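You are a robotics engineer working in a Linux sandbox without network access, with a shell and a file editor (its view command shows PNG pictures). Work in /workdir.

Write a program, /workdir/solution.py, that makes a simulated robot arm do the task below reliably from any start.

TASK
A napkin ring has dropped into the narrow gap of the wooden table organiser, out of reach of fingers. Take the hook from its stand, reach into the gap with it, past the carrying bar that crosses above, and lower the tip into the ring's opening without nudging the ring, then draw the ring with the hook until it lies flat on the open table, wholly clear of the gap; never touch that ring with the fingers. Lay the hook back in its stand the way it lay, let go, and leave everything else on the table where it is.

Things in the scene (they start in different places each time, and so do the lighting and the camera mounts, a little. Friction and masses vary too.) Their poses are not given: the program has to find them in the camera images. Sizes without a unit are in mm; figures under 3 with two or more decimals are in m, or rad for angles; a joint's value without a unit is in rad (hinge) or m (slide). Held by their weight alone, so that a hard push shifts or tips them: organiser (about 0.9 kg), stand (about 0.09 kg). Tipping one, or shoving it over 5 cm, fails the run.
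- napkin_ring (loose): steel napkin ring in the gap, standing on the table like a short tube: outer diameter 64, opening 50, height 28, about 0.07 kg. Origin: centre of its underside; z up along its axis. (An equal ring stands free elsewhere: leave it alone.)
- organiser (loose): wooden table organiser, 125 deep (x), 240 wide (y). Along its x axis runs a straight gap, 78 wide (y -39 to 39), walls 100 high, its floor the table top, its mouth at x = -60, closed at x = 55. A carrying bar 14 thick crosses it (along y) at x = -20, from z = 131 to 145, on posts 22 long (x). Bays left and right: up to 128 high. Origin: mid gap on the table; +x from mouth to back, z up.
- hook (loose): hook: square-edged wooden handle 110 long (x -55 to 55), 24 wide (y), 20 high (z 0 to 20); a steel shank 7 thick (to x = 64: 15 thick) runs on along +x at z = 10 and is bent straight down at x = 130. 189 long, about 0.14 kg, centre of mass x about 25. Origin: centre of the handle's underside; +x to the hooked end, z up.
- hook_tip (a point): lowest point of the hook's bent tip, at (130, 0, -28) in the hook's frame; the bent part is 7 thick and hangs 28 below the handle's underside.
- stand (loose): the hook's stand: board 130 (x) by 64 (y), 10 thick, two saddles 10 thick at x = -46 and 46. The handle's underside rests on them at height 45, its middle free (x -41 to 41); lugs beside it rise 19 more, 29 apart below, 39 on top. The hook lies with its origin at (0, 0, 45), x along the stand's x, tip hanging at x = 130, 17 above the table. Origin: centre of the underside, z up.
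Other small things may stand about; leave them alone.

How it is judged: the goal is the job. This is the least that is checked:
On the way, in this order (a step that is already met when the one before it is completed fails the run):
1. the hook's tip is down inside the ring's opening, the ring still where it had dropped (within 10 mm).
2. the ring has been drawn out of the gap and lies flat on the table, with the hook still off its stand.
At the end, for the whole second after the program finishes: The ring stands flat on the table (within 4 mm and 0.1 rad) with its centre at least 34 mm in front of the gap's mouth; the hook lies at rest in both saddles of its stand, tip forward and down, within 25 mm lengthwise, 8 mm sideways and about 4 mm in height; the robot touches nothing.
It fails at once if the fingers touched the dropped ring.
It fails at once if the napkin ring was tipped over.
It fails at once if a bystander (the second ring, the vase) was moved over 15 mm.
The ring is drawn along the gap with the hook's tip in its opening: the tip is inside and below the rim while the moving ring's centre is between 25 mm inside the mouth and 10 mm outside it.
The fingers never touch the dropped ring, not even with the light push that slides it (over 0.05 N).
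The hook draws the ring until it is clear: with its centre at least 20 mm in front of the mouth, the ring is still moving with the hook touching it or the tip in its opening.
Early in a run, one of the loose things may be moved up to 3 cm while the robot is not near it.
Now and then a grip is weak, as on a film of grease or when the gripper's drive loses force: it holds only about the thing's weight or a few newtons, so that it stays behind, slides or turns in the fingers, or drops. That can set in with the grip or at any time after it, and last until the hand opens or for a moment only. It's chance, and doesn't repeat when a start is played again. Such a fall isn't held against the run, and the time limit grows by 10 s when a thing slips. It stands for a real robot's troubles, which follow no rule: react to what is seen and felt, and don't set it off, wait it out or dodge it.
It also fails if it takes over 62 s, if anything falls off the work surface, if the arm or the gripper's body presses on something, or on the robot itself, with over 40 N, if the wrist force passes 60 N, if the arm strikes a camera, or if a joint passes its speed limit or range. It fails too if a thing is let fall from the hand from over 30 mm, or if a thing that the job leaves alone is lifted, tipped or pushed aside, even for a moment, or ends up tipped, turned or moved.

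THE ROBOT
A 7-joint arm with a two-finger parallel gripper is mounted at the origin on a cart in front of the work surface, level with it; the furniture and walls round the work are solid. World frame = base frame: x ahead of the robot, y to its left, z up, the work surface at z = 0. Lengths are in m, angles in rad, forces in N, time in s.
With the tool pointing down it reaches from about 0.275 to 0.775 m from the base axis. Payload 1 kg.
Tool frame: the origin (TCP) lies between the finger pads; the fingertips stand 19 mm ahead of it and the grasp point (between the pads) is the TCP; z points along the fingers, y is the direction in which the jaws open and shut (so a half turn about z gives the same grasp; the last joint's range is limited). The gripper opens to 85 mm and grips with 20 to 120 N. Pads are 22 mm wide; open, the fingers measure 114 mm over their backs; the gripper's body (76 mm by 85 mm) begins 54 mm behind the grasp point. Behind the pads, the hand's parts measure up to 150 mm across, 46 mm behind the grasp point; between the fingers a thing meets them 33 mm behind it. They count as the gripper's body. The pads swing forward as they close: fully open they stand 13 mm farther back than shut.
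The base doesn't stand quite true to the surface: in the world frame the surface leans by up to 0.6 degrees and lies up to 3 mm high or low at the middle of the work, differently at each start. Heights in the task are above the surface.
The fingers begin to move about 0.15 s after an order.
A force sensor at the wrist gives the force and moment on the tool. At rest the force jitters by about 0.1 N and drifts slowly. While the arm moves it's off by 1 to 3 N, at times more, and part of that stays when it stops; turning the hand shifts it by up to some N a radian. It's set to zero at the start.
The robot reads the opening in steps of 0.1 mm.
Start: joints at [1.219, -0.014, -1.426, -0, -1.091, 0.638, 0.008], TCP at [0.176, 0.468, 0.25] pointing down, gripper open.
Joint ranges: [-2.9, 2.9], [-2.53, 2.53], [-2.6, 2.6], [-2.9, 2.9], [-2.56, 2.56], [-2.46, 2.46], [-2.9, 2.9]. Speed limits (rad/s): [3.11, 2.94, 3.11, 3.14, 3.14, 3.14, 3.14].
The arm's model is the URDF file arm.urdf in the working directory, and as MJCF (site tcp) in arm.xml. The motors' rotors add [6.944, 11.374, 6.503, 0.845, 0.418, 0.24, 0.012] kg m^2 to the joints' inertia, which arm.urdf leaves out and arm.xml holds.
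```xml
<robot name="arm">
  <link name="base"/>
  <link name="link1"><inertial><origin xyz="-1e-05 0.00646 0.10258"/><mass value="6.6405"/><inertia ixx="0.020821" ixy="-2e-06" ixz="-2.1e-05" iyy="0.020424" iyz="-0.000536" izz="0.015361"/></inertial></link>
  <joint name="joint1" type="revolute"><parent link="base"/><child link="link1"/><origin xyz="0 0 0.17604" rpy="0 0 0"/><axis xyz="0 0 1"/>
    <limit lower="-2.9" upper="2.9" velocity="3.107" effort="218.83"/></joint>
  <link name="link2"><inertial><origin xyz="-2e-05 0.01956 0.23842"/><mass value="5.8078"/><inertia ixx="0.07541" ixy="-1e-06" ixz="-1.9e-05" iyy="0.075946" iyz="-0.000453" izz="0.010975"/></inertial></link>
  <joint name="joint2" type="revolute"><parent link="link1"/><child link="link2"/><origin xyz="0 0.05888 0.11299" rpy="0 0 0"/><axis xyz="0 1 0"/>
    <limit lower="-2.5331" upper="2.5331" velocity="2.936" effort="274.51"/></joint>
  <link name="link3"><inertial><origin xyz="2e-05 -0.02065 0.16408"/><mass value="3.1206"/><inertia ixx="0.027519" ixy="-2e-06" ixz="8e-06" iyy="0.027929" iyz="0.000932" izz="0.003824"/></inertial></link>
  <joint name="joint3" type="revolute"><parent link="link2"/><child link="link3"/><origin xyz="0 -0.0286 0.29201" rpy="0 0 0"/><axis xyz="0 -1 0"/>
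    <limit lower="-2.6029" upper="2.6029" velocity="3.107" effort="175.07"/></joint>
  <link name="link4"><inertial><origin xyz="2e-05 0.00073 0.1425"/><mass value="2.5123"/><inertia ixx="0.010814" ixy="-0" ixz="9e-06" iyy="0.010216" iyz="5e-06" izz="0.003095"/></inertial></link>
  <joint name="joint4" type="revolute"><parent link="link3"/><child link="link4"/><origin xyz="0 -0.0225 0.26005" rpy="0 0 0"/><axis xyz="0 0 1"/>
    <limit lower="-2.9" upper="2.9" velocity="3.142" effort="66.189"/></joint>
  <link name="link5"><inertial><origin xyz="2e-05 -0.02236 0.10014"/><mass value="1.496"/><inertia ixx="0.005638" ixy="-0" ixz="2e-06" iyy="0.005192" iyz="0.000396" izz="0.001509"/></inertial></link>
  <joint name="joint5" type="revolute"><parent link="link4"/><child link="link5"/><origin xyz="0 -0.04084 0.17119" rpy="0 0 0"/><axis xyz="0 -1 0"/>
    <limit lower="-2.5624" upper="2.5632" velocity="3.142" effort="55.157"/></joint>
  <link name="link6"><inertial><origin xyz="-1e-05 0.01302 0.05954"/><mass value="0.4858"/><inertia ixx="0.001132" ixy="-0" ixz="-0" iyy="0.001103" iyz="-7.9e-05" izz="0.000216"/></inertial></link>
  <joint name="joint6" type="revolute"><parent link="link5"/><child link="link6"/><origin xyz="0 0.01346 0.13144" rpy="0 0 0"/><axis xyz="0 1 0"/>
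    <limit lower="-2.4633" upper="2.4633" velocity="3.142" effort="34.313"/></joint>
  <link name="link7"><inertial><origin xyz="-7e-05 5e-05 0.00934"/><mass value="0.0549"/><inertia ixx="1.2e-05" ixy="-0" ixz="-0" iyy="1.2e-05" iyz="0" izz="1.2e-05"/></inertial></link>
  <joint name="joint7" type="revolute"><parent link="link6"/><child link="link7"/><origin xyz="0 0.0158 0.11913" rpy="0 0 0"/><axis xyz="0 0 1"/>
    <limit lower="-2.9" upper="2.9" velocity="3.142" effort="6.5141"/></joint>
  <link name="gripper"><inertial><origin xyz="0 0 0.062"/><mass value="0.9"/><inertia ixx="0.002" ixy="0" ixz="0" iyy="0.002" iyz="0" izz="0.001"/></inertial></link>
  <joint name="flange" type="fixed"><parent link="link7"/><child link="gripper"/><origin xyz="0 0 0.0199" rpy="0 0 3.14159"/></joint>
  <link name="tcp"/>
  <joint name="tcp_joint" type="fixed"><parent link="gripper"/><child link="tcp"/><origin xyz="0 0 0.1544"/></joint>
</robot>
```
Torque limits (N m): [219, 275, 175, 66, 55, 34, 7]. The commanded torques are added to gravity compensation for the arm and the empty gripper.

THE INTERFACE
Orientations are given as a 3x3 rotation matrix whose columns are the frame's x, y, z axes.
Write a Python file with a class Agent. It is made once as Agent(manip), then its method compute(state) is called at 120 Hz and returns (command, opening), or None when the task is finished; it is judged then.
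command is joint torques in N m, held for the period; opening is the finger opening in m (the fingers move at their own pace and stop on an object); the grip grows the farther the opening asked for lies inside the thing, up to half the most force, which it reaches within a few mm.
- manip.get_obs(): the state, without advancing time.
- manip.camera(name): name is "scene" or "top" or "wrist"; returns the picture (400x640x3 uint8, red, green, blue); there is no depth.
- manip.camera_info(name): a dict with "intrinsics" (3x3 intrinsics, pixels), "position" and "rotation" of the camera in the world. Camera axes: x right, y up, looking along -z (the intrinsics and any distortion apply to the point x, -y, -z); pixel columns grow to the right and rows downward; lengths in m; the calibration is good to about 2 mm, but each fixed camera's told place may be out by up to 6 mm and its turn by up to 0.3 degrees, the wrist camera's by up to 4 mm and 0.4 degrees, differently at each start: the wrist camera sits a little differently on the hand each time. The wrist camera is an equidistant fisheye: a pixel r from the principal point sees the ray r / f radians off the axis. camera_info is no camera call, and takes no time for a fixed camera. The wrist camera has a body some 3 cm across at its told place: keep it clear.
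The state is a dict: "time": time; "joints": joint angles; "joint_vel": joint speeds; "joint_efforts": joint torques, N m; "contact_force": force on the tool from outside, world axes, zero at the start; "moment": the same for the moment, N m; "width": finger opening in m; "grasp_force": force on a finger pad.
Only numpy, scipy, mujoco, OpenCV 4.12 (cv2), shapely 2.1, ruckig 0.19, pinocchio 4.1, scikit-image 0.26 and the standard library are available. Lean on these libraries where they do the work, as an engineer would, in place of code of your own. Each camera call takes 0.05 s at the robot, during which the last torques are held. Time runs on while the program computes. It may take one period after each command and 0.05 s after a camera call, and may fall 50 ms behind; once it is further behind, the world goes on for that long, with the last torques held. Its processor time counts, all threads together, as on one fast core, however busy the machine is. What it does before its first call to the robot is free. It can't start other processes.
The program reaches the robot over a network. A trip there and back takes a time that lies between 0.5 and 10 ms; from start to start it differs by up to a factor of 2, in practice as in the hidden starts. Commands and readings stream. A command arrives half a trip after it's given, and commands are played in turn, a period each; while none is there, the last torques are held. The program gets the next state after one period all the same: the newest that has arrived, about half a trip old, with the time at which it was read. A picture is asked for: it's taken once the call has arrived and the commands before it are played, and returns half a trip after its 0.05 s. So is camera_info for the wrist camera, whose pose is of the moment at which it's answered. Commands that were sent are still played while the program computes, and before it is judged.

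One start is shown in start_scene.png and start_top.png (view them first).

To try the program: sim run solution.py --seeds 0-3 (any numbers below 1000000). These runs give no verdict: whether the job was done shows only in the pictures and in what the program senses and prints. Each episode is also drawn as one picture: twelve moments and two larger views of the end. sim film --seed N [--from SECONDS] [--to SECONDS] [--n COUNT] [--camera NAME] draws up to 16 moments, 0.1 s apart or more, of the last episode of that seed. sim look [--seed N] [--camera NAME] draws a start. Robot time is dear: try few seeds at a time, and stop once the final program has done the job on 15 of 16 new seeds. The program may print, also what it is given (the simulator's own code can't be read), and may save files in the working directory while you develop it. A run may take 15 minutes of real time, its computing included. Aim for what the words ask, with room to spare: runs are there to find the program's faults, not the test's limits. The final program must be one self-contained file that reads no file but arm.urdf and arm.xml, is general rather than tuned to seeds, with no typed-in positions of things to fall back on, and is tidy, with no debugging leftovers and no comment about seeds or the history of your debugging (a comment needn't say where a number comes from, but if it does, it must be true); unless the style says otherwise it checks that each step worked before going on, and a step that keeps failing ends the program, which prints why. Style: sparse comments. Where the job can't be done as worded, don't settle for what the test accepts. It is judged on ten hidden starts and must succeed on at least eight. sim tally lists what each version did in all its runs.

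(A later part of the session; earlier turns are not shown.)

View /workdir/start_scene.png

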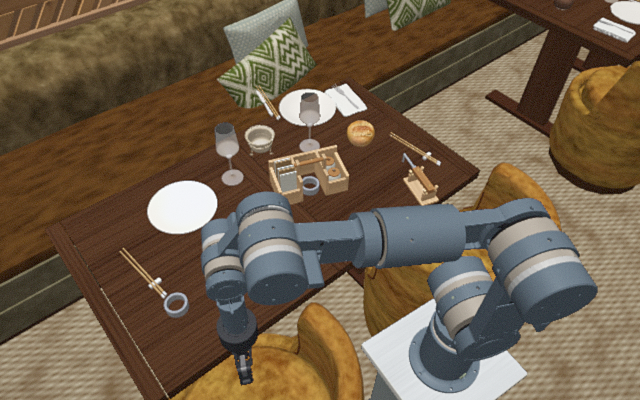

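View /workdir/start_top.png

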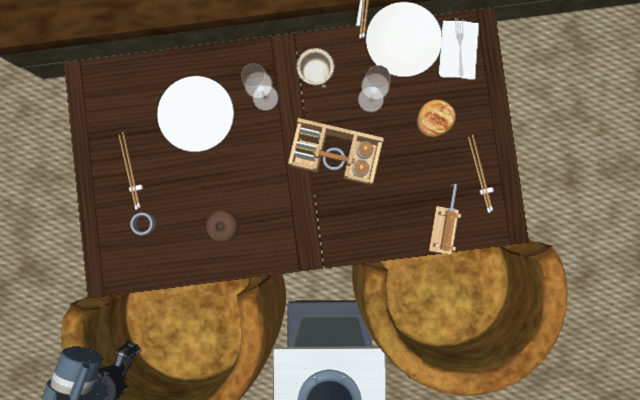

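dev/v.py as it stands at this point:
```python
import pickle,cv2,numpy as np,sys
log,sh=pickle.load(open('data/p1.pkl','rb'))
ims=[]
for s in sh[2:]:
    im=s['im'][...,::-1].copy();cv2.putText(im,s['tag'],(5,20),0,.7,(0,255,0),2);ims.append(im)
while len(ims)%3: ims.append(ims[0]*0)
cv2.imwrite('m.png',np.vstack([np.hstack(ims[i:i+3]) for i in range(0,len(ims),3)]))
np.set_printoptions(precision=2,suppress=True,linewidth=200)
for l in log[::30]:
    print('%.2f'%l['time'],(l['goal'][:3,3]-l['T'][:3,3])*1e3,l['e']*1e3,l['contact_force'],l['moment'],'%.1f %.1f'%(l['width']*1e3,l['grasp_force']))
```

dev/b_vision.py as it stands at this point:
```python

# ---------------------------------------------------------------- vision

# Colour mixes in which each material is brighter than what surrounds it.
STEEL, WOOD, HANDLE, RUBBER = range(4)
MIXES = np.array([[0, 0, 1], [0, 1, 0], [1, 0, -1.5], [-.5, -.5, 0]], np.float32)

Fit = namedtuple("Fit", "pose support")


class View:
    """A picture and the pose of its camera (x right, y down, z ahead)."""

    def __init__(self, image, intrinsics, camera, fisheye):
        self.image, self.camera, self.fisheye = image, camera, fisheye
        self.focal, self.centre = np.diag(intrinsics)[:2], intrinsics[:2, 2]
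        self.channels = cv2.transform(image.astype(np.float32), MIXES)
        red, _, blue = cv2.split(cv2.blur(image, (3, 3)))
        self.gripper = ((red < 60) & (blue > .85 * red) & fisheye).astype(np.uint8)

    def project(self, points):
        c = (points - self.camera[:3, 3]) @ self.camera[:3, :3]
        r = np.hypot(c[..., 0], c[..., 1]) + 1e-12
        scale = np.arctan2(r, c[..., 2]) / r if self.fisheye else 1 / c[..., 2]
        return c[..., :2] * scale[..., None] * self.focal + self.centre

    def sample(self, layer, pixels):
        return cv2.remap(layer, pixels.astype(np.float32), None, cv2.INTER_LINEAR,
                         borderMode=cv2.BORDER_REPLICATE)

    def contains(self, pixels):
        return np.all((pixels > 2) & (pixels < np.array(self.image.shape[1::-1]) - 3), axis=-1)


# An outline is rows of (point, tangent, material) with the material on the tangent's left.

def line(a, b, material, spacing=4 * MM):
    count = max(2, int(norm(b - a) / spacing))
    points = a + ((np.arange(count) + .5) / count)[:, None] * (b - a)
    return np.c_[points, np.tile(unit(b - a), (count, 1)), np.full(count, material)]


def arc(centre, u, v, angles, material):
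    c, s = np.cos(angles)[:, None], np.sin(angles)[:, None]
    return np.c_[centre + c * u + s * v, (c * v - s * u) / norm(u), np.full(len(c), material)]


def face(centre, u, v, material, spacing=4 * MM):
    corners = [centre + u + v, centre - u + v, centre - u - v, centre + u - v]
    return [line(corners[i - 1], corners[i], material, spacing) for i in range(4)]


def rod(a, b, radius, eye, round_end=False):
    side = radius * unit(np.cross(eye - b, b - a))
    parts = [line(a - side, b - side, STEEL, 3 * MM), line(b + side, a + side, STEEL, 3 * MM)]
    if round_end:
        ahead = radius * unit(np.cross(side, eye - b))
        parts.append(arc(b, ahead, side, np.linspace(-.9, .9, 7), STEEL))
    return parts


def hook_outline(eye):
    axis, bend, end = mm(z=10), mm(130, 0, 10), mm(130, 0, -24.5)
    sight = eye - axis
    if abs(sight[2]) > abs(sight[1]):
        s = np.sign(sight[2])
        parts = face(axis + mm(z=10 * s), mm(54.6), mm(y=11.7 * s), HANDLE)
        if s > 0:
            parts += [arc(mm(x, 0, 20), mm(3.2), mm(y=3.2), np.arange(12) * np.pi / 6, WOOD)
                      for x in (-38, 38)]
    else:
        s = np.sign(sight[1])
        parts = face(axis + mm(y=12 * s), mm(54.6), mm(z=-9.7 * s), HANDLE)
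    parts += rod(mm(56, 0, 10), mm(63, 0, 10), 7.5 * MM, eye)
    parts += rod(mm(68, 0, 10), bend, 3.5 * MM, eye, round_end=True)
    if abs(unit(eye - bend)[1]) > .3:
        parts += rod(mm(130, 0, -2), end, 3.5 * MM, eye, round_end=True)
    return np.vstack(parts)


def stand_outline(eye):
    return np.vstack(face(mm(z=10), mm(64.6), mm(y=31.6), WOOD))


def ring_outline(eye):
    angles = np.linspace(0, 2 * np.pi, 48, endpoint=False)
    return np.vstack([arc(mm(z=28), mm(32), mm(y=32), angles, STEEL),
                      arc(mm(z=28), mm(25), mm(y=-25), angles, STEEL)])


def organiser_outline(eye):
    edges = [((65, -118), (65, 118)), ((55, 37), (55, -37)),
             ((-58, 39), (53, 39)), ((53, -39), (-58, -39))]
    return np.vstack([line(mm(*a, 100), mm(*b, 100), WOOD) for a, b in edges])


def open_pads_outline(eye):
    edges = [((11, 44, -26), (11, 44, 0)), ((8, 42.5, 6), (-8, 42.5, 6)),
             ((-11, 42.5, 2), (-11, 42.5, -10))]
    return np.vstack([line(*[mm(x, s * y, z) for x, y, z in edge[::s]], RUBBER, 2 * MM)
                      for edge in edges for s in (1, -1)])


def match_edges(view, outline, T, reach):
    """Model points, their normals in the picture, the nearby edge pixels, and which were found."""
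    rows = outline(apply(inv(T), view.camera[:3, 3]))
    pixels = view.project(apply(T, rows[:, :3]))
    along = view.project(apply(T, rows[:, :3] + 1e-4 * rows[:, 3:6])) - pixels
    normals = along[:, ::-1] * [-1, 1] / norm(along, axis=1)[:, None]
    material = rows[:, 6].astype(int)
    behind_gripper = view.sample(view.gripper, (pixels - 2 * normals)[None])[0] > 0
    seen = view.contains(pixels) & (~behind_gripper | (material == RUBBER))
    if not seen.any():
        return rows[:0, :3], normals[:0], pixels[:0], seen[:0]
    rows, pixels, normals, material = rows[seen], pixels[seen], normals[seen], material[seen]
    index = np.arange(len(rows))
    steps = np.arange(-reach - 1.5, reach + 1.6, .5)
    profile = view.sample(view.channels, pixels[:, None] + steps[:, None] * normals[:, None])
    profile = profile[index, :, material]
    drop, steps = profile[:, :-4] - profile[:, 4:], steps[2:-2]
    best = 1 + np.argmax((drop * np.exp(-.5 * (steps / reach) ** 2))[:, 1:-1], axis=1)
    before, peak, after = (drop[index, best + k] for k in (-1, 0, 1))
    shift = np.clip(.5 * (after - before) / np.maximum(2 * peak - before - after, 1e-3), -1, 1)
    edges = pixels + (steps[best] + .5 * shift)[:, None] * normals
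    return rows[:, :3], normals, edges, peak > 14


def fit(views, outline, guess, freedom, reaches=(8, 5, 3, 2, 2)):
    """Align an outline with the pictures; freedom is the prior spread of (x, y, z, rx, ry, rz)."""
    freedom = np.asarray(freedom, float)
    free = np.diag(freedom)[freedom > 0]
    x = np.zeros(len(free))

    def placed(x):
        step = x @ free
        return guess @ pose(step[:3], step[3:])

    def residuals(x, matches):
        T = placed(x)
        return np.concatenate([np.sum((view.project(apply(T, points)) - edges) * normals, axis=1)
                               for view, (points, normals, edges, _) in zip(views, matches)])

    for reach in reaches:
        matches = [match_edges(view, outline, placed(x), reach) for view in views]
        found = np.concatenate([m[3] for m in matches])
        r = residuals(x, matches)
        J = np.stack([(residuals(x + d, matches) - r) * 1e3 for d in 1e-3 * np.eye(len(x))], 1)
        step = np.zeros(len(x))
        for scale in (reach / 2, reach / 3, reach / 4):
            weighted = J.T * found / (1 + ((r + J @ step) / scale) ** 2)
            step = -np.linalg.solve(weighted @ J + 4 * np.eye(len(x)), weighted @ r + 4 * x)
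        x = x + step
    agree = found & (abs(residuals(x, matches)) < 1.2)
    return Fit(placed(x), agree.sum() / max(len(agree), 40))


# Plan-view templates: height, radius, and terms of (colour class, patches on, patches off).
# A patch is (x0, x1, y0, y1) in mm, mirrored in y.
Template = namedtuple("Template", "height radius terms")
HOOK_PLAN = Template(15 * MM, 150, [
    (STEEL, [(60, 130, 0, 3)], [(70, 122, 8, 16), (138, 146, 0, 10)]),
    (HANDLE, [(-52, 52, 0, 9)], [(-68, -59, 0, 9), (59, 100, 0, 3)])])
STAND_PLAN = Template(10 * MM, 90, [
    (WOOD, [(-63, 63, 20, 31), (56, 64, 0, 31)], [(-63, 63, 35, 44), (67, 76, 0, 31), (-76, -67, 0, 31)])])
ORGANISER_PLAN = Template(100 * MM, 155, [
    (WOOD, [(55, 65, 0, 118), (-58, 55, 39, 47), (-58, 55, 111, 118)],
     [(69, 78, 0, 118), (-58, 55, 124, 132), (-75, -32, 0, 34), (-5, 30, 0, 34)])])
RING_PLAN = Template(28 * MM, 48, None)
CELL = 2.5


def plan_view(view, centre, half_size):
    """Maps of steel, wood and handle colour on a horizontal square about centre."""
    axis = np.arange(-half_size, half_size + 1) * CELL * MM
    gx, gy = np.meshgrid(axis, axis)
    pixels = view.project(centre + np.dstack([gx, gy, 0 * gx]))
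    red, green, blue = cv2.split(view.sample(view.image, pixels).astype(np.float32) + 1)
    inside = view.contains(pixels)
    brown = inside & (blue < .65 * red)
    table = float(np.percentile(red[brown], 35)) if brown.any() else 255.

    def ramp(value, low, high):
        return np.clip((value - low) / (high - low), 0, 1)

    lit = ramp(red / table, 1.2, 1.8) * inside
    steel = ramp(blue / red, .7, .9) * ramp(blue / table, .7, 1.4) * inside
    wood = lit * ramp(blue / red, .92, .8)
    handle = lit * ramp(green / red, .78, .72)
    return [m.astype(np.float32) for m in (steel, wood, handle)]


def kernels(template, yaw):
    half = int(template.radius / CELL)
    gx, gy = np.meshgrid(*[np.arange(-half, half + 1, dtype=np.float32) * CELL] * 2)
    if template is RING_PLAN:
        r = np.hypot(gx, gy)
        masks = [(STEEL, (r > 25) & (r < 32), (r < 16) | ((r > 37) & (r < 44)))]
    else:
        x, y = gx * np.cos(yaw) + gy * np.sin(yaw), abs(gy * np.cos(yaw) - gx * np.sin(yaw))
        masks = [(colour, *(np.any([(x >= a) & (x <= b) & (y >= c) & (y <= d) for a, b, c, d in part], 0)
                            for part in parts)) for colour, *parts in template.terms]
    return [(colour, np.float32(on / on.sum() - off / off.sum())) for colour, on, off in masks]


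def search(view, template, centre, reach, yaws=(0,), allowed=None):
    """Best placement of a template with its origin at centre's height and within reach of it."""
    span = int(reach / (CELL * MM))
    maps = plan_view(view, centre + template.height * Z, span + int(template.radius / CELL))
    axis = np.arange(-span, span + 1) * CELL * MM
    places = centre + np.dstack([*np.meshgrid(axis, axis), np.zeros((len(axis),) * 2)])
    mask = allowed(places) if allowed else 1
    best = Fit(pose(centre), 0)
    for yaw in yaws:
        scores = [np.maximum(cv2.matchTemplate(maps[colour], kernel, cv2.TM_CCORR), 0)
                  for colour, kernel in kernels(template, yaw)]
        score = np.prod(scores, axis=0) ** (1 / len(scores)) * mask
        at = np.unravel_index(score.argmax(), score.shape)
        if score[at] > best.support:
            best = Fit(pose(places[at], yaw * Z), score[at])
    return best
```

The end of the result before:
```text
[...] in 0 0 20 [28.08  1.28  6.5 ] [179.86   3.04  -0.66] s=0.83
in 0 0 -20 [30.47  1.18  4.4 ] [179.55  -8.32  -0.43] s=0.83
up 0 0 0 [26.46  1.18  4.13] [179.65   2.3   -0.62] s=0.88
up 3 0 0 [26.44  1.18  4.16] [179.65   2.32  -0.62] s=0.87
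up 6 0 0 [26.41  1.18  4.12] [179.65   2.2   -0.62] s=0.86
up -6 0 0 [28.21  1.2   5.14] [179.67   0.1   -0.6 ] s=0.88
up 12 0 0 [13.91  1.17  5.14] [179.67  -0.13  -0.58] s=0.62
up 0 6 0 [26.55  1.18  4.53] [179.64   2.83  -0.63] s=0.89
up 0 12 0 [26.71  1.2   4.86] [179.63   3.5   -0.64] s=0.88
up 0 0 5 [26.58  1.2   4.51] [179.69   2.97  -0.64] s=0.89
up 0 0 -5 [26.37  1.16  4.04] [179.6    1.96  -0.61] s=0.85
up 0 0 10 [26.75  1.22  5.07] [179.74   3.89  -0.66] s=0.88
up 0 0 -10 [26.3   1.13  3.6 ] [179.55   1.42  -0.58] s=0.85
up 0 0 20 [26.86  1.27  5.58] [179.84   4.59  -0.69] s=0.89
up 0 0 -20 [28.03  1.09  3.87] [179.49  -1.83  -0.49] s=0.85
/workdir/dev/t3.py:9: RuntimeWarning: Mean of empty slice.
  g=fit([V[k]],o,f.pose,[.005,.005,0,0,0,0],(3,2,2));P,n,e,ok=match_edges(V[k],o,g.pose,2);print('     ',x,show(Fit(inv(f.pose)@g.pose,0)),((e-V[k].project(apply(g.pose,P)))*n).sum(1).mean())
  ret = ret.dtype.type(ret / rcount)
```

```bash
cd /workdir; sed -i 's/mm(3.2), mm(y=3.2)/mm(3), mm(y=3)/' dev/b_vision.py; cat > dev/t3.py <<'E'
exec(open('dev/tv.py').read())
log,sh=pickle.load(open('data/p1.pkl','rb'));S={s['tag']:s for s in sh}
V={k:mk(s['im'],s['info'],s['c']=='wrist') for k,s in S.items()}
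H=pose(mm(495.8,346.2,50.5),[0,0,.119])
G=inv(S['grip']['T'])@H;print(apply(G,mm(130,0,-28))*1e3)
def nocap(e):
    r=hook_outline(e);return r[r[:,0]<.126]
for o in (hook_outline,nocap):
  for k in ('grip','lift','org_hi','org_lo','in','down','drawn','up','back','laid'):
    f=fit([V[k]],o,S[k]['T']@G,[.005,.001,.005,0,.1,.005],(5,3,2,2));g=inv(S[k]['T'])@f.pose;print(k,show(Fit(inv(g),f.support)),apply(g,mm(130,0,-28))*1e3)
E
OMP_NUM_THREADS=1 python dev/t3.py
```

```text
[102.73   0.1   32.5 ]
grip [27.54  1.24  4.38] [-179.99    0.67   -0.61] s=0.93 [102.84   0.15  31.18]
lift [27.59  1.24  4.61] [-180.      1.     -0.61] s=0.90 [102.97   0.15  30.82]
org_hi [27.62  1.27  4.71] [-180.      1.08   -0.62] s=0.92 [102.99   0.17  30.77]
org_lo [27.52  1.22  4.35] [-179.99    0.68   -0.6 ] s=0.95 [102.87   0.15  31.13]
in [28.53  1.27  5.39] [-179.98   -0.18   -0.6 ] s=0.83 [101.37   0.21  33.71]
down [27.65  1.27  4.85] [-180.      1.23   -0.62] s=0.93 [103.04   0.16  30.64]
drawn [27.54  1.22  4.38] [-179.99    0.76   -0.6 ] s=0.91 [102.88   0.14  31.02]
up [26.55  1.25  3.9 ] [179.99   2.29  -0.63] s=0.90 [104.65   0.11  27.73]
back [27.57  1.23  4.49] [-180.      0.87   -0.62] s=0.91 [102.92   0.12  30.94]
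laid [27.56  1.24  4.44] [-180.      0.82   -0.61] s=0.93 [102.9    0.15  30.96]
grip [28.46  1.25  5.01] [-179.98   -0.58   -0.6 ] s=0.92 [101.21   0.2   34.05]
lift [28.38  1.25  5.06] [-179.98   -0.31   -0.6 ] s=0.89 [101.44   0.19  33.6 ]
org_hi [28.56  1.3   5.31] [-179.98   -0.41   -0.63] s=0.92 [101.21   0.2   34.03]
org_lo [28.18  1.23  4.79] [-179.98   -0.16   -0.59] s=0.94 [101.73   0.19  33.08]
in [28.53  1.27  5.39] [-179.98   -0.18   -0.6 ] s=0.92 [101.37   0.21  33.71]
down [28.52  1.28  5.33] [-179.98   -0.31   -0.61] s=0.90 [101.31   0.21  33.87]
drawn [28.28  1.22  4.84] [-179.98   -0.33   -0.58] s=0.87 [101.54   0.2   33.42]
up [28.29  1.26  4.85] [-179.98   -0.43   -0.6 ] s=0.91 [101.47   0.19  33.62]
back [28.34  1.26  4.95] [-179.98   -0.33   -0.61] s=0.89 [101.48   0.18  33.54]
laid [28.38  1.25  4.97] [-179.98   -0.44   -0.6 ] s=0.92 [101.37   0.2   33.75]
```

```bash
cd /workdir; python - <<'E'
s=open('dev/b_vision.py').read()
s=s.replace('''def stand_outline''','''def held_hook_outline(eye):
    """The hook without its far end, which the bar may hide and the ring may blend with."""
    rows = hook_outline(eye)
    return rows[rows[:, 0] < 126 * MM]


def stand_outline''')
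open('dev/b_vision.py','w').write(s)
E
cat > dev/c_agent.py <<'E'

# ---------------------------------------------------------------- arm

class Arm:
    """Follows a tool pose by differential inverse kinematics and computed torque."""

    DRY_FRICTION = .8 * np.array([7.6, 17.4, 9.7, 2.3, 2.0, 1.3, .34])
    VISCOUS_FRICTION = .8 * np.array([4.6, 11.3, 6.3, 1.0, .77, .47, .22])
    WRIST_STIFFNESS = np.array([0, 0, 0, 0, 100, 60, 10])
    POSTURE_WEIGHT = np.array([0, 1, 1, 1, 1, 1, 0])

    def __init__(self, joints):
        self.model = mujoco.MjModel.from_xml_path("arm.xml")
        self.model.opt.gravity[:] = 0
        self.data = mujoco.MjData(self.model)
        self.posture, self.q = joints.copy(), joints.copy()
        self.v, self.a, self.integral = np.zeros((3, 7))
        self.goal = self.tool(joints)

    def tool(self, joints):
        self.data.qpos[:] = joints
        mujoco.mj_kinematics(self.model, self.data)
        T = pose(self.data.site_xpos[0])
        T[:3, :3] = self.data.site_xmat[0].reshape(3, 3)
        return T

    def solve(self):
        q, J = self.q.copy(), np.zeros((6, 7))
        for _ in range(2):
            T = self.tool(q)
            mujoco.mj_comPos(self.model, self.data)
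            mujoco.mj_jacSite(self.model, self.data, J[:3], J[3:], 0)
            J_inv = J.T @ inv(J @ J.T + 1e-4 * np.eye(6))
            step = J_inv @ np.r_[self.goal[:3, 3] - T[:3, 3], turn_between(T, self.goal)]
            drift = self.POSTURE_WEIGHT * (self.posture - q) * norm(step)
            q += step + drift - J_inv @ J @ drift
        return np.clip(q, *(self.model.jnt_range + [.05, -.05]).T)

    def torque(self, state, dt):
        q = self.solve()
        v = (q - self.q) / dt
        self.a += .6 * ((v - self.v) / dt - self.a)
        self.q, self.v = q, v
        error = q - v * DT - state["joints"]
        self.integral = np.clip(self.integral + 4 * DT * error, -.003, .003)
        self.data.qpos[:], self.data.qvel[:] = state["joints"], v
        mujoco.mj_forward(self.model, self.data)
        torque = np.zeros(7)
        wanted = self.a + 600 * (error + self.integral) + 40 * (v - state["joint_vel"])
        mujoco.mj_mulM(self.model, self.data, torque, wanted)
        friction = self.DRY_FRICTION * np.tanh((v + 5 * error) / .015) + self.VISCOUS_FRICTION * v
        return torque + self.data.qfrc_bias + friction + self.WRIST_STIFFNESS * error


Pace = namedtuple("Pace", "speed acceleration turn_rate")
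FREE, CARRY, FINE, TOUCH = Pace(.7, 2, 1.6), Pace(.3, .9, 1), Pace(.1, .5, .6), Pace(.035, .3, .3)


class Path:
    """Minimum-jerk legs through tool poses, each starting shortly before the last one ends."""

    def __init__(self, start, legs):
        self.start, self.legs, self.duration = start, [], 0
        overlap = 0
        for target, pace in legs:
            shift, turn = target[:3, 3] - start[:3, 3], turn_between(start, target)
            span = max(1.875 * norm(shift) / pace.speed, np.sqrt(5.8 * norm(shift) / pace.acceleration),
                       1.875 * norm(turn) / pace.turn_rate, np.sqrt(norm(turn)), .05)
            begin = self.duration - min(overlap, .3 * span)
            self.legs.append((begin, span, shift, turn))
            self.duration, overlap, start = begin + span, .3 * span, target

    def at(self, t):
        T = self.start.copy()
        for begin, span, shift, turn in self.legs:
            u = min(max((t - begin) / span, 0), 1)
            s = u ** 3 * (10 - 15 * u + 6 * u * u)
            T[:3, 3] += s * shift
            T[:3, :3] = cv2.Rodrigues(s * turn)[0] @ T[:3, :3]
        return T


# ---------------------------------------------------------------- task

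TIP, AXIS = mm(130, 0, -28), mm(z=10)
HOOK_ENDS = np.array([TIP, mm(-55), mm(55)])
SEAT = pose(mm(z=45))
MOUTH, RIM = -60 * MM, 28 * MM
TIP_PLAY = 21.5 * MM
DOWN = pose(rotvec=np.pi * X)

CARRY_HEIGHT = 95 * MM
DRAW_TIP_HEIGHT = 12 * MM
DRAW_TO, CLEAR_AT = MOUTH - 62 * MM, MOUTH - 46 * MM
LOOK_PITCH = -.38
PROPPED_PITCH = -np.arctan2(28, 185)
RIGHTING_ROLL = np.radians(55)
WIDE, AJAR, SHUT = 85 * MM, 42 * MM, 8 * MM
MAX_SETBACKS = 6

PLANAR = np.array([.01, .01, 0, 0, 0, .1])
SPATIAL = np.array([.01, .01, .01, .1, .1, .1])
IN_JAWS = np.array([.01, .001, .01, 0, .2, .005])


def about_axis(rotvec):
    """A turn of the hook about the middle of its handle."""
    return pose(AXIS) @ pose(rotvec=rotvec) @ pose(-AXIS)


def quarter_turns(hook):
    """How far the hook is rolled from upright, in quarter turns."""
    return int(round(np.arctan2(hook[2, 1], hook[2, 2]) / (np.pi / 2)))


def around(yaw, spread, step=.06):
    return yaw + np.arange(-spread, spread + step / 2, step)


def best_of(fits):
    return max(fits, key=lambda f: f.support)


class Setback(Exception):
    """A step did not work."""


class Slip(Setback):
    """The hook moved in the fingers or left them."""


def require(condition, reason):
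    if not condition:
        raise Setback(reason)


class Agent:
    def __init__(self, manip):
        self.manip = manip
        self.state = manip.get_obs()
        self.arm = Arm(self.state["joints"])
        self.opening, self.parked, self.dt = WIDE, False, DT
        self.lenses, self.cameras = {}, {}
        self.hook = self.stand = self.organiser = self.ring = None
        self.held = None            # the hook's pose in the tool frame, while it is held
        self.grip = None            # how the hook looked in the jaws when they shut
        self.grip_width = None
        self.gap_measured = self.ring_clear = False
        self.task = self.work()

    def compute(self, state):
        self.dt = max(state["time"] - self.state["time"], DT)
        self.state, self.parked = state, False
        try:
            next(self.task)
        except StopIteration:
            return None
        torque = self.arm.torque(state, self.dt)
        return np.zeros(7) if self.parked else torque, self.opening

    def say(self, text):
        print(f"{self.state['time']:5.1f} s: {text}")

    @property
    def tool(self):
        return self.arm.tool(self.state["joints"])

    # ---- the job

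    def work(self):
        for _ in range(MAX_SETBACKS):
            try:
                yield from self.attempt()
                self.say("done: the ring is clear of the gap and the hook lies in its stand")
                return
            except Slip as slip:
                self.say(f"{slip}; gripping it anew")
                yield from self.set_down()
            except Setback as setback:
                self.say(setback)
                reason = setback
        if self.held is not None:
            yield from self.set_down()
        self.say(f"stopping unfinished after {MAX_SETBACKS} setbacks, listed above")

    def attempt(self):
        if self.hook is None:
            yield from self.survey()
        for _ in range(4):
            if self.held is None:
                yield from self.find_hook()
                if self.ring_clear and self.hook_seated() and (yield from self.confirm_ring()):
                    return
                yield from self.pick_up()
            if not self.ring_clear and quarter_turns(DOWN @ self.held) == 0:
                yield from self.draw_ring()
            yield from self.lay_back()
        raise Setback("the hook does not settle in its stand")

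    def survey(self):
        tool = self.tool
        for name in ("top", "wrist"):
            info = self.manip.camera_info(name)
            camera = pose(info["position"])
            camera[:3, :3] = np.asarray(info["rotation"]) * [1, -1, -1]
            self.lenses[name] = np.asarray(info["intrinsics"])
            self.cameras[name] = inv(tool) @ camera if name == "wrist" else camera
        pads = fit([(yield from self.look())], open_pads_outline, tool, [.003] * 3 + [0] * 3)
        if pads.support > .7:
            self.cameras["wrist"] = inv(pads.pose) @ tool @ self.cameras["wrist"]

        view = yield from self.look("top")
        below_camera = view.camera[:3, 3] * [1, 1, 0]
        self.locate_gap(view, below_camera, .4, around(0, .9))
        found = search(view, HOOK_PLAN, apply(SEAT, below_camera), .5, around(0, .9),
                       lambda places: norm(places - self.organiser[:3, 3], axis=-1) > .18)
        require(found.support > .5, "the hook is not to be seen")
        self.hook = fit([view], hook_outline, found.pose, PLANAR, (3, 2, 2)).pose
        self.stand = self.hook @ inv(SEAT)

    def pick_up(self):
        hook = self.hook
        grasp = self.choose_grasp()
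        self.opening = AJAR
        yield from self.move((raised(grasp, 70 * MM), FREE), (raised(grasp, 25 * MM), CARRY),
                             (grasp, FINE), force=9)
        require(self.tool[2, 3] - grasp[2, 3] < 10 * MM, "the fingers met something above the handle")
        self.opening = SHUT
        yield from self.wait(1, lambda: self.state["grasp_force"] > 45)
        yield from self.wait(.1)
        self.grip_width = self.state["width"]

        # Shutting the jaws centres the handle and squares it to the pads.
        along = apply(inv(self.arm.goal) @ hook, AXIS) * [1, 0, 1]
        self.held = pose(along) @ DOWN @ pose(rotvec=quarter_turns(hook) * np.pi / 2 * X) @ pose(-AXIS)
        if not 17 * MM < self.grip_width < 27 * MM:
            yield from self.let_go()
            raise Setback("the fingers did not shut on the handle")
        view = yield from self.look()
        seen = fit([view], held_hook_outline, self.tool @ self.held, IN_JAWS)
        self.grip = Fit(inv(self.tool) @ seen.pose, seen.support)
        self.held = self.grip.pose
        if seen.support < .5:
            raise Slip("the hook is not seen in the fingers")
        yield from self.move((raised(self.arm.goal, 10 * MM), FINE))
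        self.check_grip((yield from self.look()))

    def choose_grasp(self):
        """The grasp nearest the centre of mass that keeps the hand off everything else."""
        hook = self.hook @ about_axis(-quarter_turns(self.hook) * np.pi / 2 * X)
        for x in (22, 16, 8, 0, 30, -10, -20, -35):
            grasp = hook @ pose(mm(x, 0, 10)) @ DOWN
            fingertips = apply(grasp, np.array([mm(a, b, 19) for a in (-11, 11) for b in (-27, 0, 27)]))
            lack = self.surface(grasp) + 4 * MM - fingertips[:, 2].min()
            grasp = grasp @ pose(-max(lack, 0) * Z)
            by_stand, by_gap = (apply(inv(T), grasp[:3, 3]) for T in (self.stand, self.organiser))
            on_saddle = abs(by_stand[1]) < 60 * MM and 25 * MM < abs(by_stand[0]) < 67 * MM
            on_organiser = abs(by_gap[1]) < .19 and MOUTH - 43 * MM < by_gap[0] < .12
            on_ring = norm(fingertips[:, :2] - self.ring[:2, 3], axis=1).min() < 44 * MM
            if not (on_saddle or on_organiser or on_ring):
                return grasp
        raise Setback("there is no room for the fingers on the handle")

    def draw_ring(self):
        if not self.gap_measured:
            yield from self.carry(self.carried(self.stand))
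            view = yield from self.look("top")
            self.locate_gap(view, self.organiser[:3, 3] * [1, 1, 0], .06,
                            around(heading(self.organiser), .4))

        # Tilted up, the wrist camera sees the ring from outside the gap.
        outside = min(self.ring_depth() - 70 * MM, MOUTH - 25 * MM)
        yield from self.carry(self.over_gap(outside), self.over_gap(outside) @ pose(rotvec=-LOOK_PITCH * Y))
        ring = self.locate_ring((yield from self.look()), self.ring, 60 * MM)
        if not self.gap_measured:
            offset = ring[:3, 3] - self.ring[:3, 3]
            require(norm(offset[:2]) < 20 * MM, "the ring has moved since the overhead picture")
            self.organiser, self.gap_measured = pose(offset) @ self.organiser, True
        self.ring = ring
        if self.ring_depth() < CLEAR_AT:
            self.ring_clear = True
            return

        yield from self.move((self.over_gap(outside), CARRY),
                             (self.tip_at(self.ring[:3, 3], RIM + 14 * MM), FINE), force=12, watch=True)
        view = yield from self.look()
        self.check_grip(view)
        self.ring = self.locate_ring(view, self.ring, 20 * MM)
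        require(self.tip_offset() < 12 * MM, "the tip is not over the ring's opening")
        yield from self.move((self.tip_at(self.ring[:3, 3], DRAW_TIP_HEIGHT), FINE), force=5)
        view = yield from self.look()
        self.check_grip(view)
        self.ring = self.locate_ring(view, self.ring, 20 * MM)
        require(self.tip_offset() < 12 * MM and self.tip()[2] < self.ring[2, 3] + RIM - 8 * MM,
                "the tip is not down in the ring")

        against_ring = self.ring[:3, 3] - TIP_PLAY * self.organiser[:3, 0]
        drawn = apply(self.organiser, (DRAW_TO - TIP_PLAY) * X)
        try:
            yield from self.move((self.tip_at(against_ring, DRAW_TIP_HEIGHT), FINE),
                                 (self.tip_at(drawn, DRAW_TIP_HEIGHT), FINE), force=8, watch=True)
        finally:
            depth = apply(inv(self.organiser), self.tip())[0] + TIP_PLAY
            self.ring = pose(min(depth - self.ring_depth(), 0) * self.organiser[:3, 0]) @ self.ring
        free = self.tip() + 10 * MM * self.organiser[:3, 0]
        yield from self.move((self.tip_at(free, DRAW_TIP_HEIGHT), FINE),
                             (self.tip_at(free, RIM + 25 * MM), FINE))
        view = yield from self.look()
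        self.ring = self.locate_ring(view, self.ring, 60 * MM)
        self.ring_clear = self.ring_depth() < CLEAR_AT
        self.check_grip(view)
        require(self.ring_clear, "the ring did not follow the hook out of the gap")

    def lay_back(self):
        side = np.sign(apply(inv(self.stand), self.tool[:3, 3])[1]) or 1
        yield from self.carry(self.carried(self.stand @ pose(mm(-20, 70 * side))))
        beside = yield from self.look()
        self.check_grip(beside)
        self.locate_stand([beside], 45 * MM)
        yield from self.move((self.carried(self.stand), CARRY), watch=True)
        above = yield from self.look()
        self.check_grip(above)
        self.locate_stand([beside, above], 0)

        # A hook picked up off its side is laid in aslant, and the saddles roll it upright.
        turns = quarter_turns(DOWN @ self.held)
        roll = np.sign(turns) * (abs(turns) * np.pi / 2 - RIGHTING_ROLL)
        seat = self.seat_pose(roll)
        if turns:
            yield from self.move((raised(seat, 40 * MM), CARRY), watch=True)
        yield from self.move((raised(seat, 6 * MM), FINE), (raised(seat, -.5 * MM), TOUCH), force=6)
        require(self.tool[2, 3] - seat[2, 3] < (12 if turns else 5) * MM,
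                "the hook met the stand above its saddles")
        yield from self.let_go()

    def set_down(self):
        """Lower a slipping hook onto whatever is safest close by, and let go."""
        held = self.held
        if self.state["width"] > SHUT + 4 * MM:
            hook = self.tool @ held
            by_stand = apply(inv(self.stand), hook[:3, 3])
            if abs(by_stand[1]) < 85 * MM and abs(by_stand[0]) < .12:
                rest = self.seat_pose(quarter_turns(hook) * np.pi / 2)
            else:
                rest = self.table_pose(hook)
            self.grip = None
            legs = [(raised(rest, 6 * MM), CARRY), (raised(rest, -1 * MM), FINE)]
            if norm((rest[:2, 3] - self.tool[:2, 3])) > 8 * MM:
                legs.insert(0, (raised(rest, max(self.tool[2, 3] - rest[2, 3], 0)), CARRY))
            yield from self.move(*legs, force=14)
        yield from self.let_go()

    def let_go(self):
        self.hook = self.tool @ self.held
        self.held = self.grip = None
        self.opening = AJAR
        yield from self.wait(1, lambda: self.state["width"] > AJAR - 4 * MM)
        yield from self.move((self.arm.goal @ pose(mm(z=-35)), CARRY))

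    # ---- where to put the tool

    def surface(self, T):
        """Table height under a pose, from the heights of the stand and the ring."""
        known = np.array([self.stand[:3, 3], self.ring[:3, 3]])
        return np.average(known[:, 2], weights=1 / (norm(known[:, :2] - T[:2, 3], axis=1) + .01))

    def tip(self):
        return apply(self.tool @ self.held, TIP)

    def tip_offset(self):
        return norm(self.tip()[:2] - self.ring[:2, 3])

    def ring_depth(self):
        return apply(inv(self.organiser), self.ring[:3, 3])[0]

    def tip_at(self, point, height):
        tip = pose([*point[:2], self.ring[2, 3] + height], heading(self.organiser) * Z)
        return tip @ pose(-TIP) @ inv(self.held)

    def over_gap(self, x):
        return self.tip_at(apply(self.organiser, x * X), CARRY_HEIGHT - 38 * MM)

    def carried(self, place):
        """The tool pose that carries the hook level over a place."""
        hook = pose([*place[:2, 3], self.surface(place) + CARRY_HEIGHT], heading(place) * Z)
        roll = quarter_turns(DOWN @ self.held) * np.pi / 2
        return hook @ pose(rotvec=roll * X) @ pose(-AXIS) @ inv(self.held)

    def seat_pose(self, roll):
        rise = 12 * MM * abs(np.sin(roll)) + 10 * MM * (abs(np.cos(roll)) - 1)
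        back = min(24 * MM - inv(self.held)[0, 3], 0)
        return self.stand @ SEAT @ pose([back, 0, rise]) @ about_axis(roll * X) @ inv(self.held)

    def table_pose(self, hook):
        """The tool pose that rests the hook on the table below, its tip off the ring's rim."""
        turns = quarter_turns(hook)
        rest = level(hook) @ about_axis(turns * np.pi / 2 * X if turns else PROPPED_PITCH * Y)
        tool = rest @ inv(self.held)
        turn = turn_between(self.tool, tool)
        tool = pose(self.tool[:3, 3]) @ pose(rotvec=turn * min(1, .45 / norm(turn)))
        tool[:3, :3] = tool[:3, :3] @ self.tool[:3, :3]
        height = 12 * MM if turns else 18 * MM - inv(self.held)[0, 3] * np.sin(PROPPED_PITCH)
        tool[2, 3] = self.surface(hook) + max(height, 24 * MM)
        away = (apply(tool @ self.held, TIP) - self.ring[:3, 3]) * [1, 1, 0]
        if 15 * MM < norm(away) < 42 * MM:
            tool[:3, 3] += unit(away) * (15 if norm(away) < 26 * MM else 42) * MM - away
        return tool

    # ---- seeing

    def look(self, name="wrist"):
        """Come to rest and take a picture; the joints' friction holds the arm meanwhile."""
        yield from self.wait(.06)
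        yield from self.wait(.3, lambda: abs(self.state["joint_vel"]).max() < .012)
        self.parked = True
        yield
        self.parked = True
        return self.picture(name)

    def picture(self, name="wrist"):
        wrist = name == "wrist"
        camera = self.tool @ self.cameras[name] if wrist else self.cameras[name]
        return View(self.manip.camera(name), self.lenses[name], camera, wrist)

    def locate_gap(self, view, centre, reach, yaws):
        found = search(view, ORGANISER_PLAN, centre, reach, yaws)
        require(found.support > .6, "the organiser is not to be seen")
        organiser = fit([view], organiser_outline, found.pose, PLANAR, (3, 2, 2)).pose
        self.ring = self.locate_ring(view, organiser @ pose(MOUTH / 2 * X), 70 * MM)
        self.organiser = organiser

    def locate_ring(self, view, near, reach):
        found = search(view, RING_PLAN, near[:3, 3], reach)
        depth = .003 if view.fisheye else 0
        ring = fit([view], ring_outline, found.pose, [.01, .01, depth, 0, 0, 0], (4, 3, 2, 2))
        require(found.support > .25 and ring.support > .35, "the ring is not to be seen")
        return ring.pose

    def confirm_ring(self):
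        """Check from overhead that the ring is still clear of the gap."""
        organiser, ring = self.organiser, self.ring
        view = yield from self.look("top")
        try:
            self.locate_gap(view, organiser[:3, 3] * [1, 1, 0], 30 * MM, [heading(organiser)])
        except Setback:
            return True
        self.ring_clear = self.ring_depth() < CLEAR_AT
        self.ring = organiser @ inv(self.organiser) @ self.ring
        self.organiser = organiser
        return self.ring_clear

    def locate_stand(self, views, reach):
        guess = self.stand
        if reach:
            guess = search(views[0], STAND_PLAN, guess[:3, 3], reach, around(heading(guess), .36)).pose
        stand = fit(views, stand_outline, guess, PLANAR)
        require(stand.support > .45, "the stand is not to be seen")
        self.stand = stand.pose

    def find_hook(self):
        """Look at the hook from two places, and tell how it lies."""
        def viewpoint(x, y, height):
            return pose([*self.hook[:2, 3], height], heading(self.hook) * Z) @ pose(mm(x, y)) @ DOWN

        self.opening = WIDE
        goal, first = self.arm.goal, viewpoint(0, 0, .21)
        yield from self.move((raised(goal, max(.12 - goal[2, 3], 0)), FREE), (first, FREE))
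        views = [(yield from self.look())]
        floor = self.hook[:3, 3] * [1, 1, 0] + self.surface(self.hook) * Z
        fits = []
        for height, on_table in ((45 * MM, False), (10 * MM, True)):
            found = search(views[0], HOOK_PLAN, floor + height * Z, .09, around(heading(self.hook), .9))
            for turns in (0, 1, -1, 2):
                lie = about_axis(turns * np.pi / 2 * X)
                if on_table:
                    lie = pose(mm(z=-8)) @ lie if turns else about_axis(PROPPED_PITCH * Y)
                fits.append(fit(views, hook_outline, found.pose @ lie, SPATIAL))
        self.hook = best_of(fits).pose
        require(best_of(fits).support > .5, "the hook is not to be seen")

        yield from self.move((viewpoint(15, -45 * np.sign(self.hook[1, 3]), .165), FREE))
        views.append((yield from self.look()))
        hook = best_of(fit(views, hook_outline, f.pose, SPATIAL) for f in fits)
        require(hook.support > .6, "the two pictures of the hook disagree")
        self.hook = hook.pose
        if norm(self.hook[:2, 3] - self.stand[:2, 3]) < 60 * MM:
            if not self.gap_measured and self.hook[2, 3] > 35 * MM and self.hook[2, 2] > .998:
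                self.stand[2, 3] = self.hook[2, 3] - SEAT[2, 3]
            self.locate_stand(views, 45 * MM)

    def hook_seated(self):
        offset = inv(self.stand @ SEAT) @ self.hook
        ends = apply(offset, HOOK_ENDS[1:]) - HOOK_ENDS[1:]
        return np.all(abs(ends) < mm(10, 5, 3.5)) and offset[2, 2] > np.cos(.15)

    def check_grip(self, view):
        tool = view.camera @ inv(self.cameras["wrist"])
        seen = fit([view], held_hook_outline, tool @ self.held, IN_JAWS, (8, 4, 2, 2))
        if seen.support < self.grip.support - .12:
            guesses = [pose(mm(x, 0, z), pitch * Y) for x, z, pitch in (
                (12, 0, 0), (-12, 0, 0), (0, 12, 0), (0, 0, .3), (0, 0, -.3), (0, 0, .7), (0, 0, -.7))]
            seen = best_of([seen] + [fit([view], held_hook_outline, tool @ g @ self.held, IN_JAWS,
                                         (12, 8, 4, 2, 2)) for g in guesses])
        if seen.support < .5:
            raise Slip("the hook is no longer seen in the fingers")
        self.held = inv(tool) @ seen.pose
        moved = norm(apply(self.held, HOOK_ENDS) - apply(self.grip.pose, HOOK_ENDS), axis=1).max()
        if moved > 5 * MM:
            raise Slip(f"the hook has shifted {moved / MM:.0f} mm in the fingers")

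    def feel_grip(self):
        if self.state["width"] < self.grip_width - 3 * MM:
            raise Slip("the hook has left the fingers")
        if self.state["grasp_force"] < 15:
            raise Slip("the grip on the hook has lost its force")

    # ---- moving

    def wait(self, seconds, done=lambda: False):
        end = self.state["time"] + seconds
        while self.state["time"] < end and not done():
            yield

    def move(self, *legs, force=20, watch=False):
        """Follow (pose, pace) legs; stop early on contact, and when a held hook slips."""
        path = Path(self.arm.goal, legs)
        resting_force = self.state["contact_force"].copy()
        t = last_picture = 0
        slip = None
        while t < path.duration and norm(self.state["contact_force"] - resting_force) < force:
            t += self.dt
            self.arm.goal = path.at(t)
            try:
                if self.grip:
                    self.feel_grip()
                if watch and t > last_picture + .4 and t < path.duration - .2:
                    last_picture = t
                    self.check_grip(self.picture())
            except Slip as error:
                slip = error
                break
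            yield
        if t < path.duration:
            speed = norm(path.at(t + DT)[:3, 3] - path.at(t)[:3, 3]) / DT
            for rate in np.linspace(1, 0, 4 + int(speed / 2 / DT)):
                yield
                t += rate * self.dt
                self.arm.goal = path.at(t)
            yield
        if slip:
            raise slip

    def carry(self, *targets):
        """Carry the hook to the first target round the organiser's front, then through the others."""
        def detour(tool):
            tip = apply(inv(self.organiser) @ tool @ self.held, TIP)
            if tip[0] < MOUTH - 24 * MM:
                return []
            corner = [MOUTH - 35 * MM, np.clip(tip[1], -.19, .19), tip[2]]
            return [pose(self.organiser[:3, :3] @ (corner - tip)) @ tool]

        start = self.carried(self.arm.goal @ self.held)
        stops = [start, *detour(start), *detour(targets[0]), *targets]
        yield from self.move(*((T, CARRY) for T in stops), force=14, watch=True)
        require(norm(self.arm.goal[:3, 3] - targets[-1][:3, 3]) < 2 * MM, "the hook ran into something")
E
cat > dev/dbg.py <<'E'

import pickle, os, time
_Agent=Agent
np.set_printoptions(precision=1,suppress=True,linewidth=200)
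def _sh(T): return '%s %s'%(T[:3,3]*1e3,Rotation.from_matrix(T[:3,:3]).as_euler('xyz',True))
class Agent(_Agent):
    def __init__(s,m):
        super().__init__(m); s.log=[]; s.shots=[]; s.ev=[]
    def compute(s,st):
        try: r=super().compute(st)
        except Exception:
            s.dump(); raise
        s.log.append(dict(st,goal=s.arm.goal,T=s.arm.tool(st['joints']),opening=s.opening))
        if r is None or (st['time']>60 and len(s.log)%240==0): s.dump()
        return r
    def dump(s):
        n='data/run_%s.pkl'%abs(int(s.cameras['top'][0,3]*1e6)); pickle.dump((s.log,s.shots,s.ev),open(n,'wb'))
        e=np.array([norm(l['goal'][:3,3]-l['T'][:3,3]) for l in s.log]); print(n,'track max %.1f'%(e.max()*1e3))
    def picture(s,name='wrist'):
        v=super().picture(name); s.shots.append(dict(t=s.state['time'],im=v.image,K=s.lenses[name],cam=v.camera,fish=v.fisheye,tool=s.tool,held=s.held,parked=s.parked)); return v
    def note(s,t): s.ev.append((s.state['time'],t)); VERB and s.say(t)
    def survey(s):
        yield from super().survey(); s.note('survey cam %s hook %s org %s depth %.0f'%(s.cameras['wrist'][:3,3]*1e3,_sh(s.hook),_sh(s.organiser),s.ring_depth()*1e3))
    def find_hook(s):
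        yield from super().find_hook(); s.note('found %s stand %s rel %s'%(_sh(s.hook),_sh(s.stand),_sh(inv(s.stand@SEAT)@s.hook)))
    def pick_up(s):
        yield from super().pick_up(); s.note('held %s sup %.2f'%(_sh(inv(s.grip.pose)),s.grip.support))
    def locate_ring(s,v,n,r):
        T=super().locate_ring(v,n,r); s.note('ring %s %s'%(T[:3,3]*1e3,'tip %s'%(s.tip()*1e3) if s.held is not None else '')); return T
    def let_go(s):
        s.note('let go f %s'%s.state['contact_force']+' rel '+_sh(inv(s.stand@SEAT)@s.tool@s.held)); yield from super().let_go()
    def check_grip(s,v):
        try: super().check_grip(v)
        finally: s.ev.append((s.state['time'],'grip '+_sh(inv(s.held))))
VERB=True
E
cat > dev/build.sh <<'E'
cd /workdir; cat dev/a_head.py dev/b_vision.py dev/c_agent.py > solution.py; cat solution.py dev/dbg.py > dev/d.py
E
sh dev/build.sh; sim run dev/d.py --seeds 5
```

```text
seed 5: ran (45.24 s, 1.14 s of it while the program computed)
  peaks (forces smoothed over 0.04 s; joint_speed as a share of its limit): {'wrist_N': 21.7, 'joint_speed': 0.6}
  printed:
      0.1 s: ring [704.   39.3   0. ] 
      0.1 s: survey cam [  69.    -1.7 -124.4] hook [ 467.7 -322.1   45. ] [  0.    0.  -13.7] org [713.6  36.3   0. ] [ 0.   0.  -7.6] depth -10
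      3.2 s: the two pictures of the hook disagree
      4.6 s: found [ 468.  -325.3   40. ] [  0.2  -0.7 -13.3] stand [ 468.5 -325.    -5. ] [  0.    0.  -13.3] rel [-0.4 -0.4  0. ] [ 0.2 -0.7  0. ]
      6.7 s: held [22.3  0.1 10.3] [-180.    -2.7   -0. ] sup 0.91
      9.8 s: ring [703.9  39.3   0. ] tip [ 594.6 -355.3   52. ]
     12.5 s: ring [704.6  38.8  -2.6] tip [635.1  46.7  94.8]
     13.8 s: the hook has shifted 5 mm in the fingers; gripping it anew
     14.8 s: let go f [-0.2 -1.5 12.8] rel [ -0.2 393.7 -32.5] [ 0.  -8.7  5.7]
     16.9 s: found [560.1  57.9   6.4] [ 0.  -8.6 -8. ] stand [ 468.5 -325.    -5. ] [  0.    0.  -13.3] rel [  1.1 393.8 -33.6] [ 0.  -8.6  5.2]
     19.1 s: held [23.3  0.3 13.6] [180.   -2.5   0.3] sup 0.89
     21.1 s: ring [705.3  38.7  -3.5] tip [637.5  46.1  97.4]
     23.1 s: ring [704.3  39.   -3.6] tip [704.8  38.2  37.5]
     23.8 s: ring [704.4  38.9  -3.5] tip [704.1  38.3   8.7]
     27.3 s: ring [598.2  52.6  -3.6] tip [584.3  53.1  49.3]
     30.9 s: let go f [ 2.  -1.   9.6] rel [0.1 0.4 1.8] [ 0.1 -0.   0. ]
     32.5 s: the hook is not to be seen
     33.4 s: found [ 469.4 -325.7   41.2] [ -2.5   0.3 -13.1] stand [ 468.2 -325.1   -5. ] [  0.    0.  -13.5] rel [ 1.3 -0.3  1.2] [-2.5  0.3  0.4]
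     33.5 s: ring [751.9 111.4   0. ] 
     35.6 s: held [22.3  0.2 11.3] [180.   -0.7   0.2] sup 0.91
     38.6 s: the ring is not to be seen
     40.5 s: the ring is not to be seen
     42.3 s: the ring is not to be seen
     43.0 s: let go f [ 2.5  0.9 -1.8] rel [-56.5 386.7 -31.1] [ 0.  -8.7  5.8]
     43.7 s: stopping unfinished after 6 setbacks, listed above
    data/run_502914.pkl track max 32.7
seed 5 drawn, picture: /workdir/pics/film_4_5.png
1 run
```

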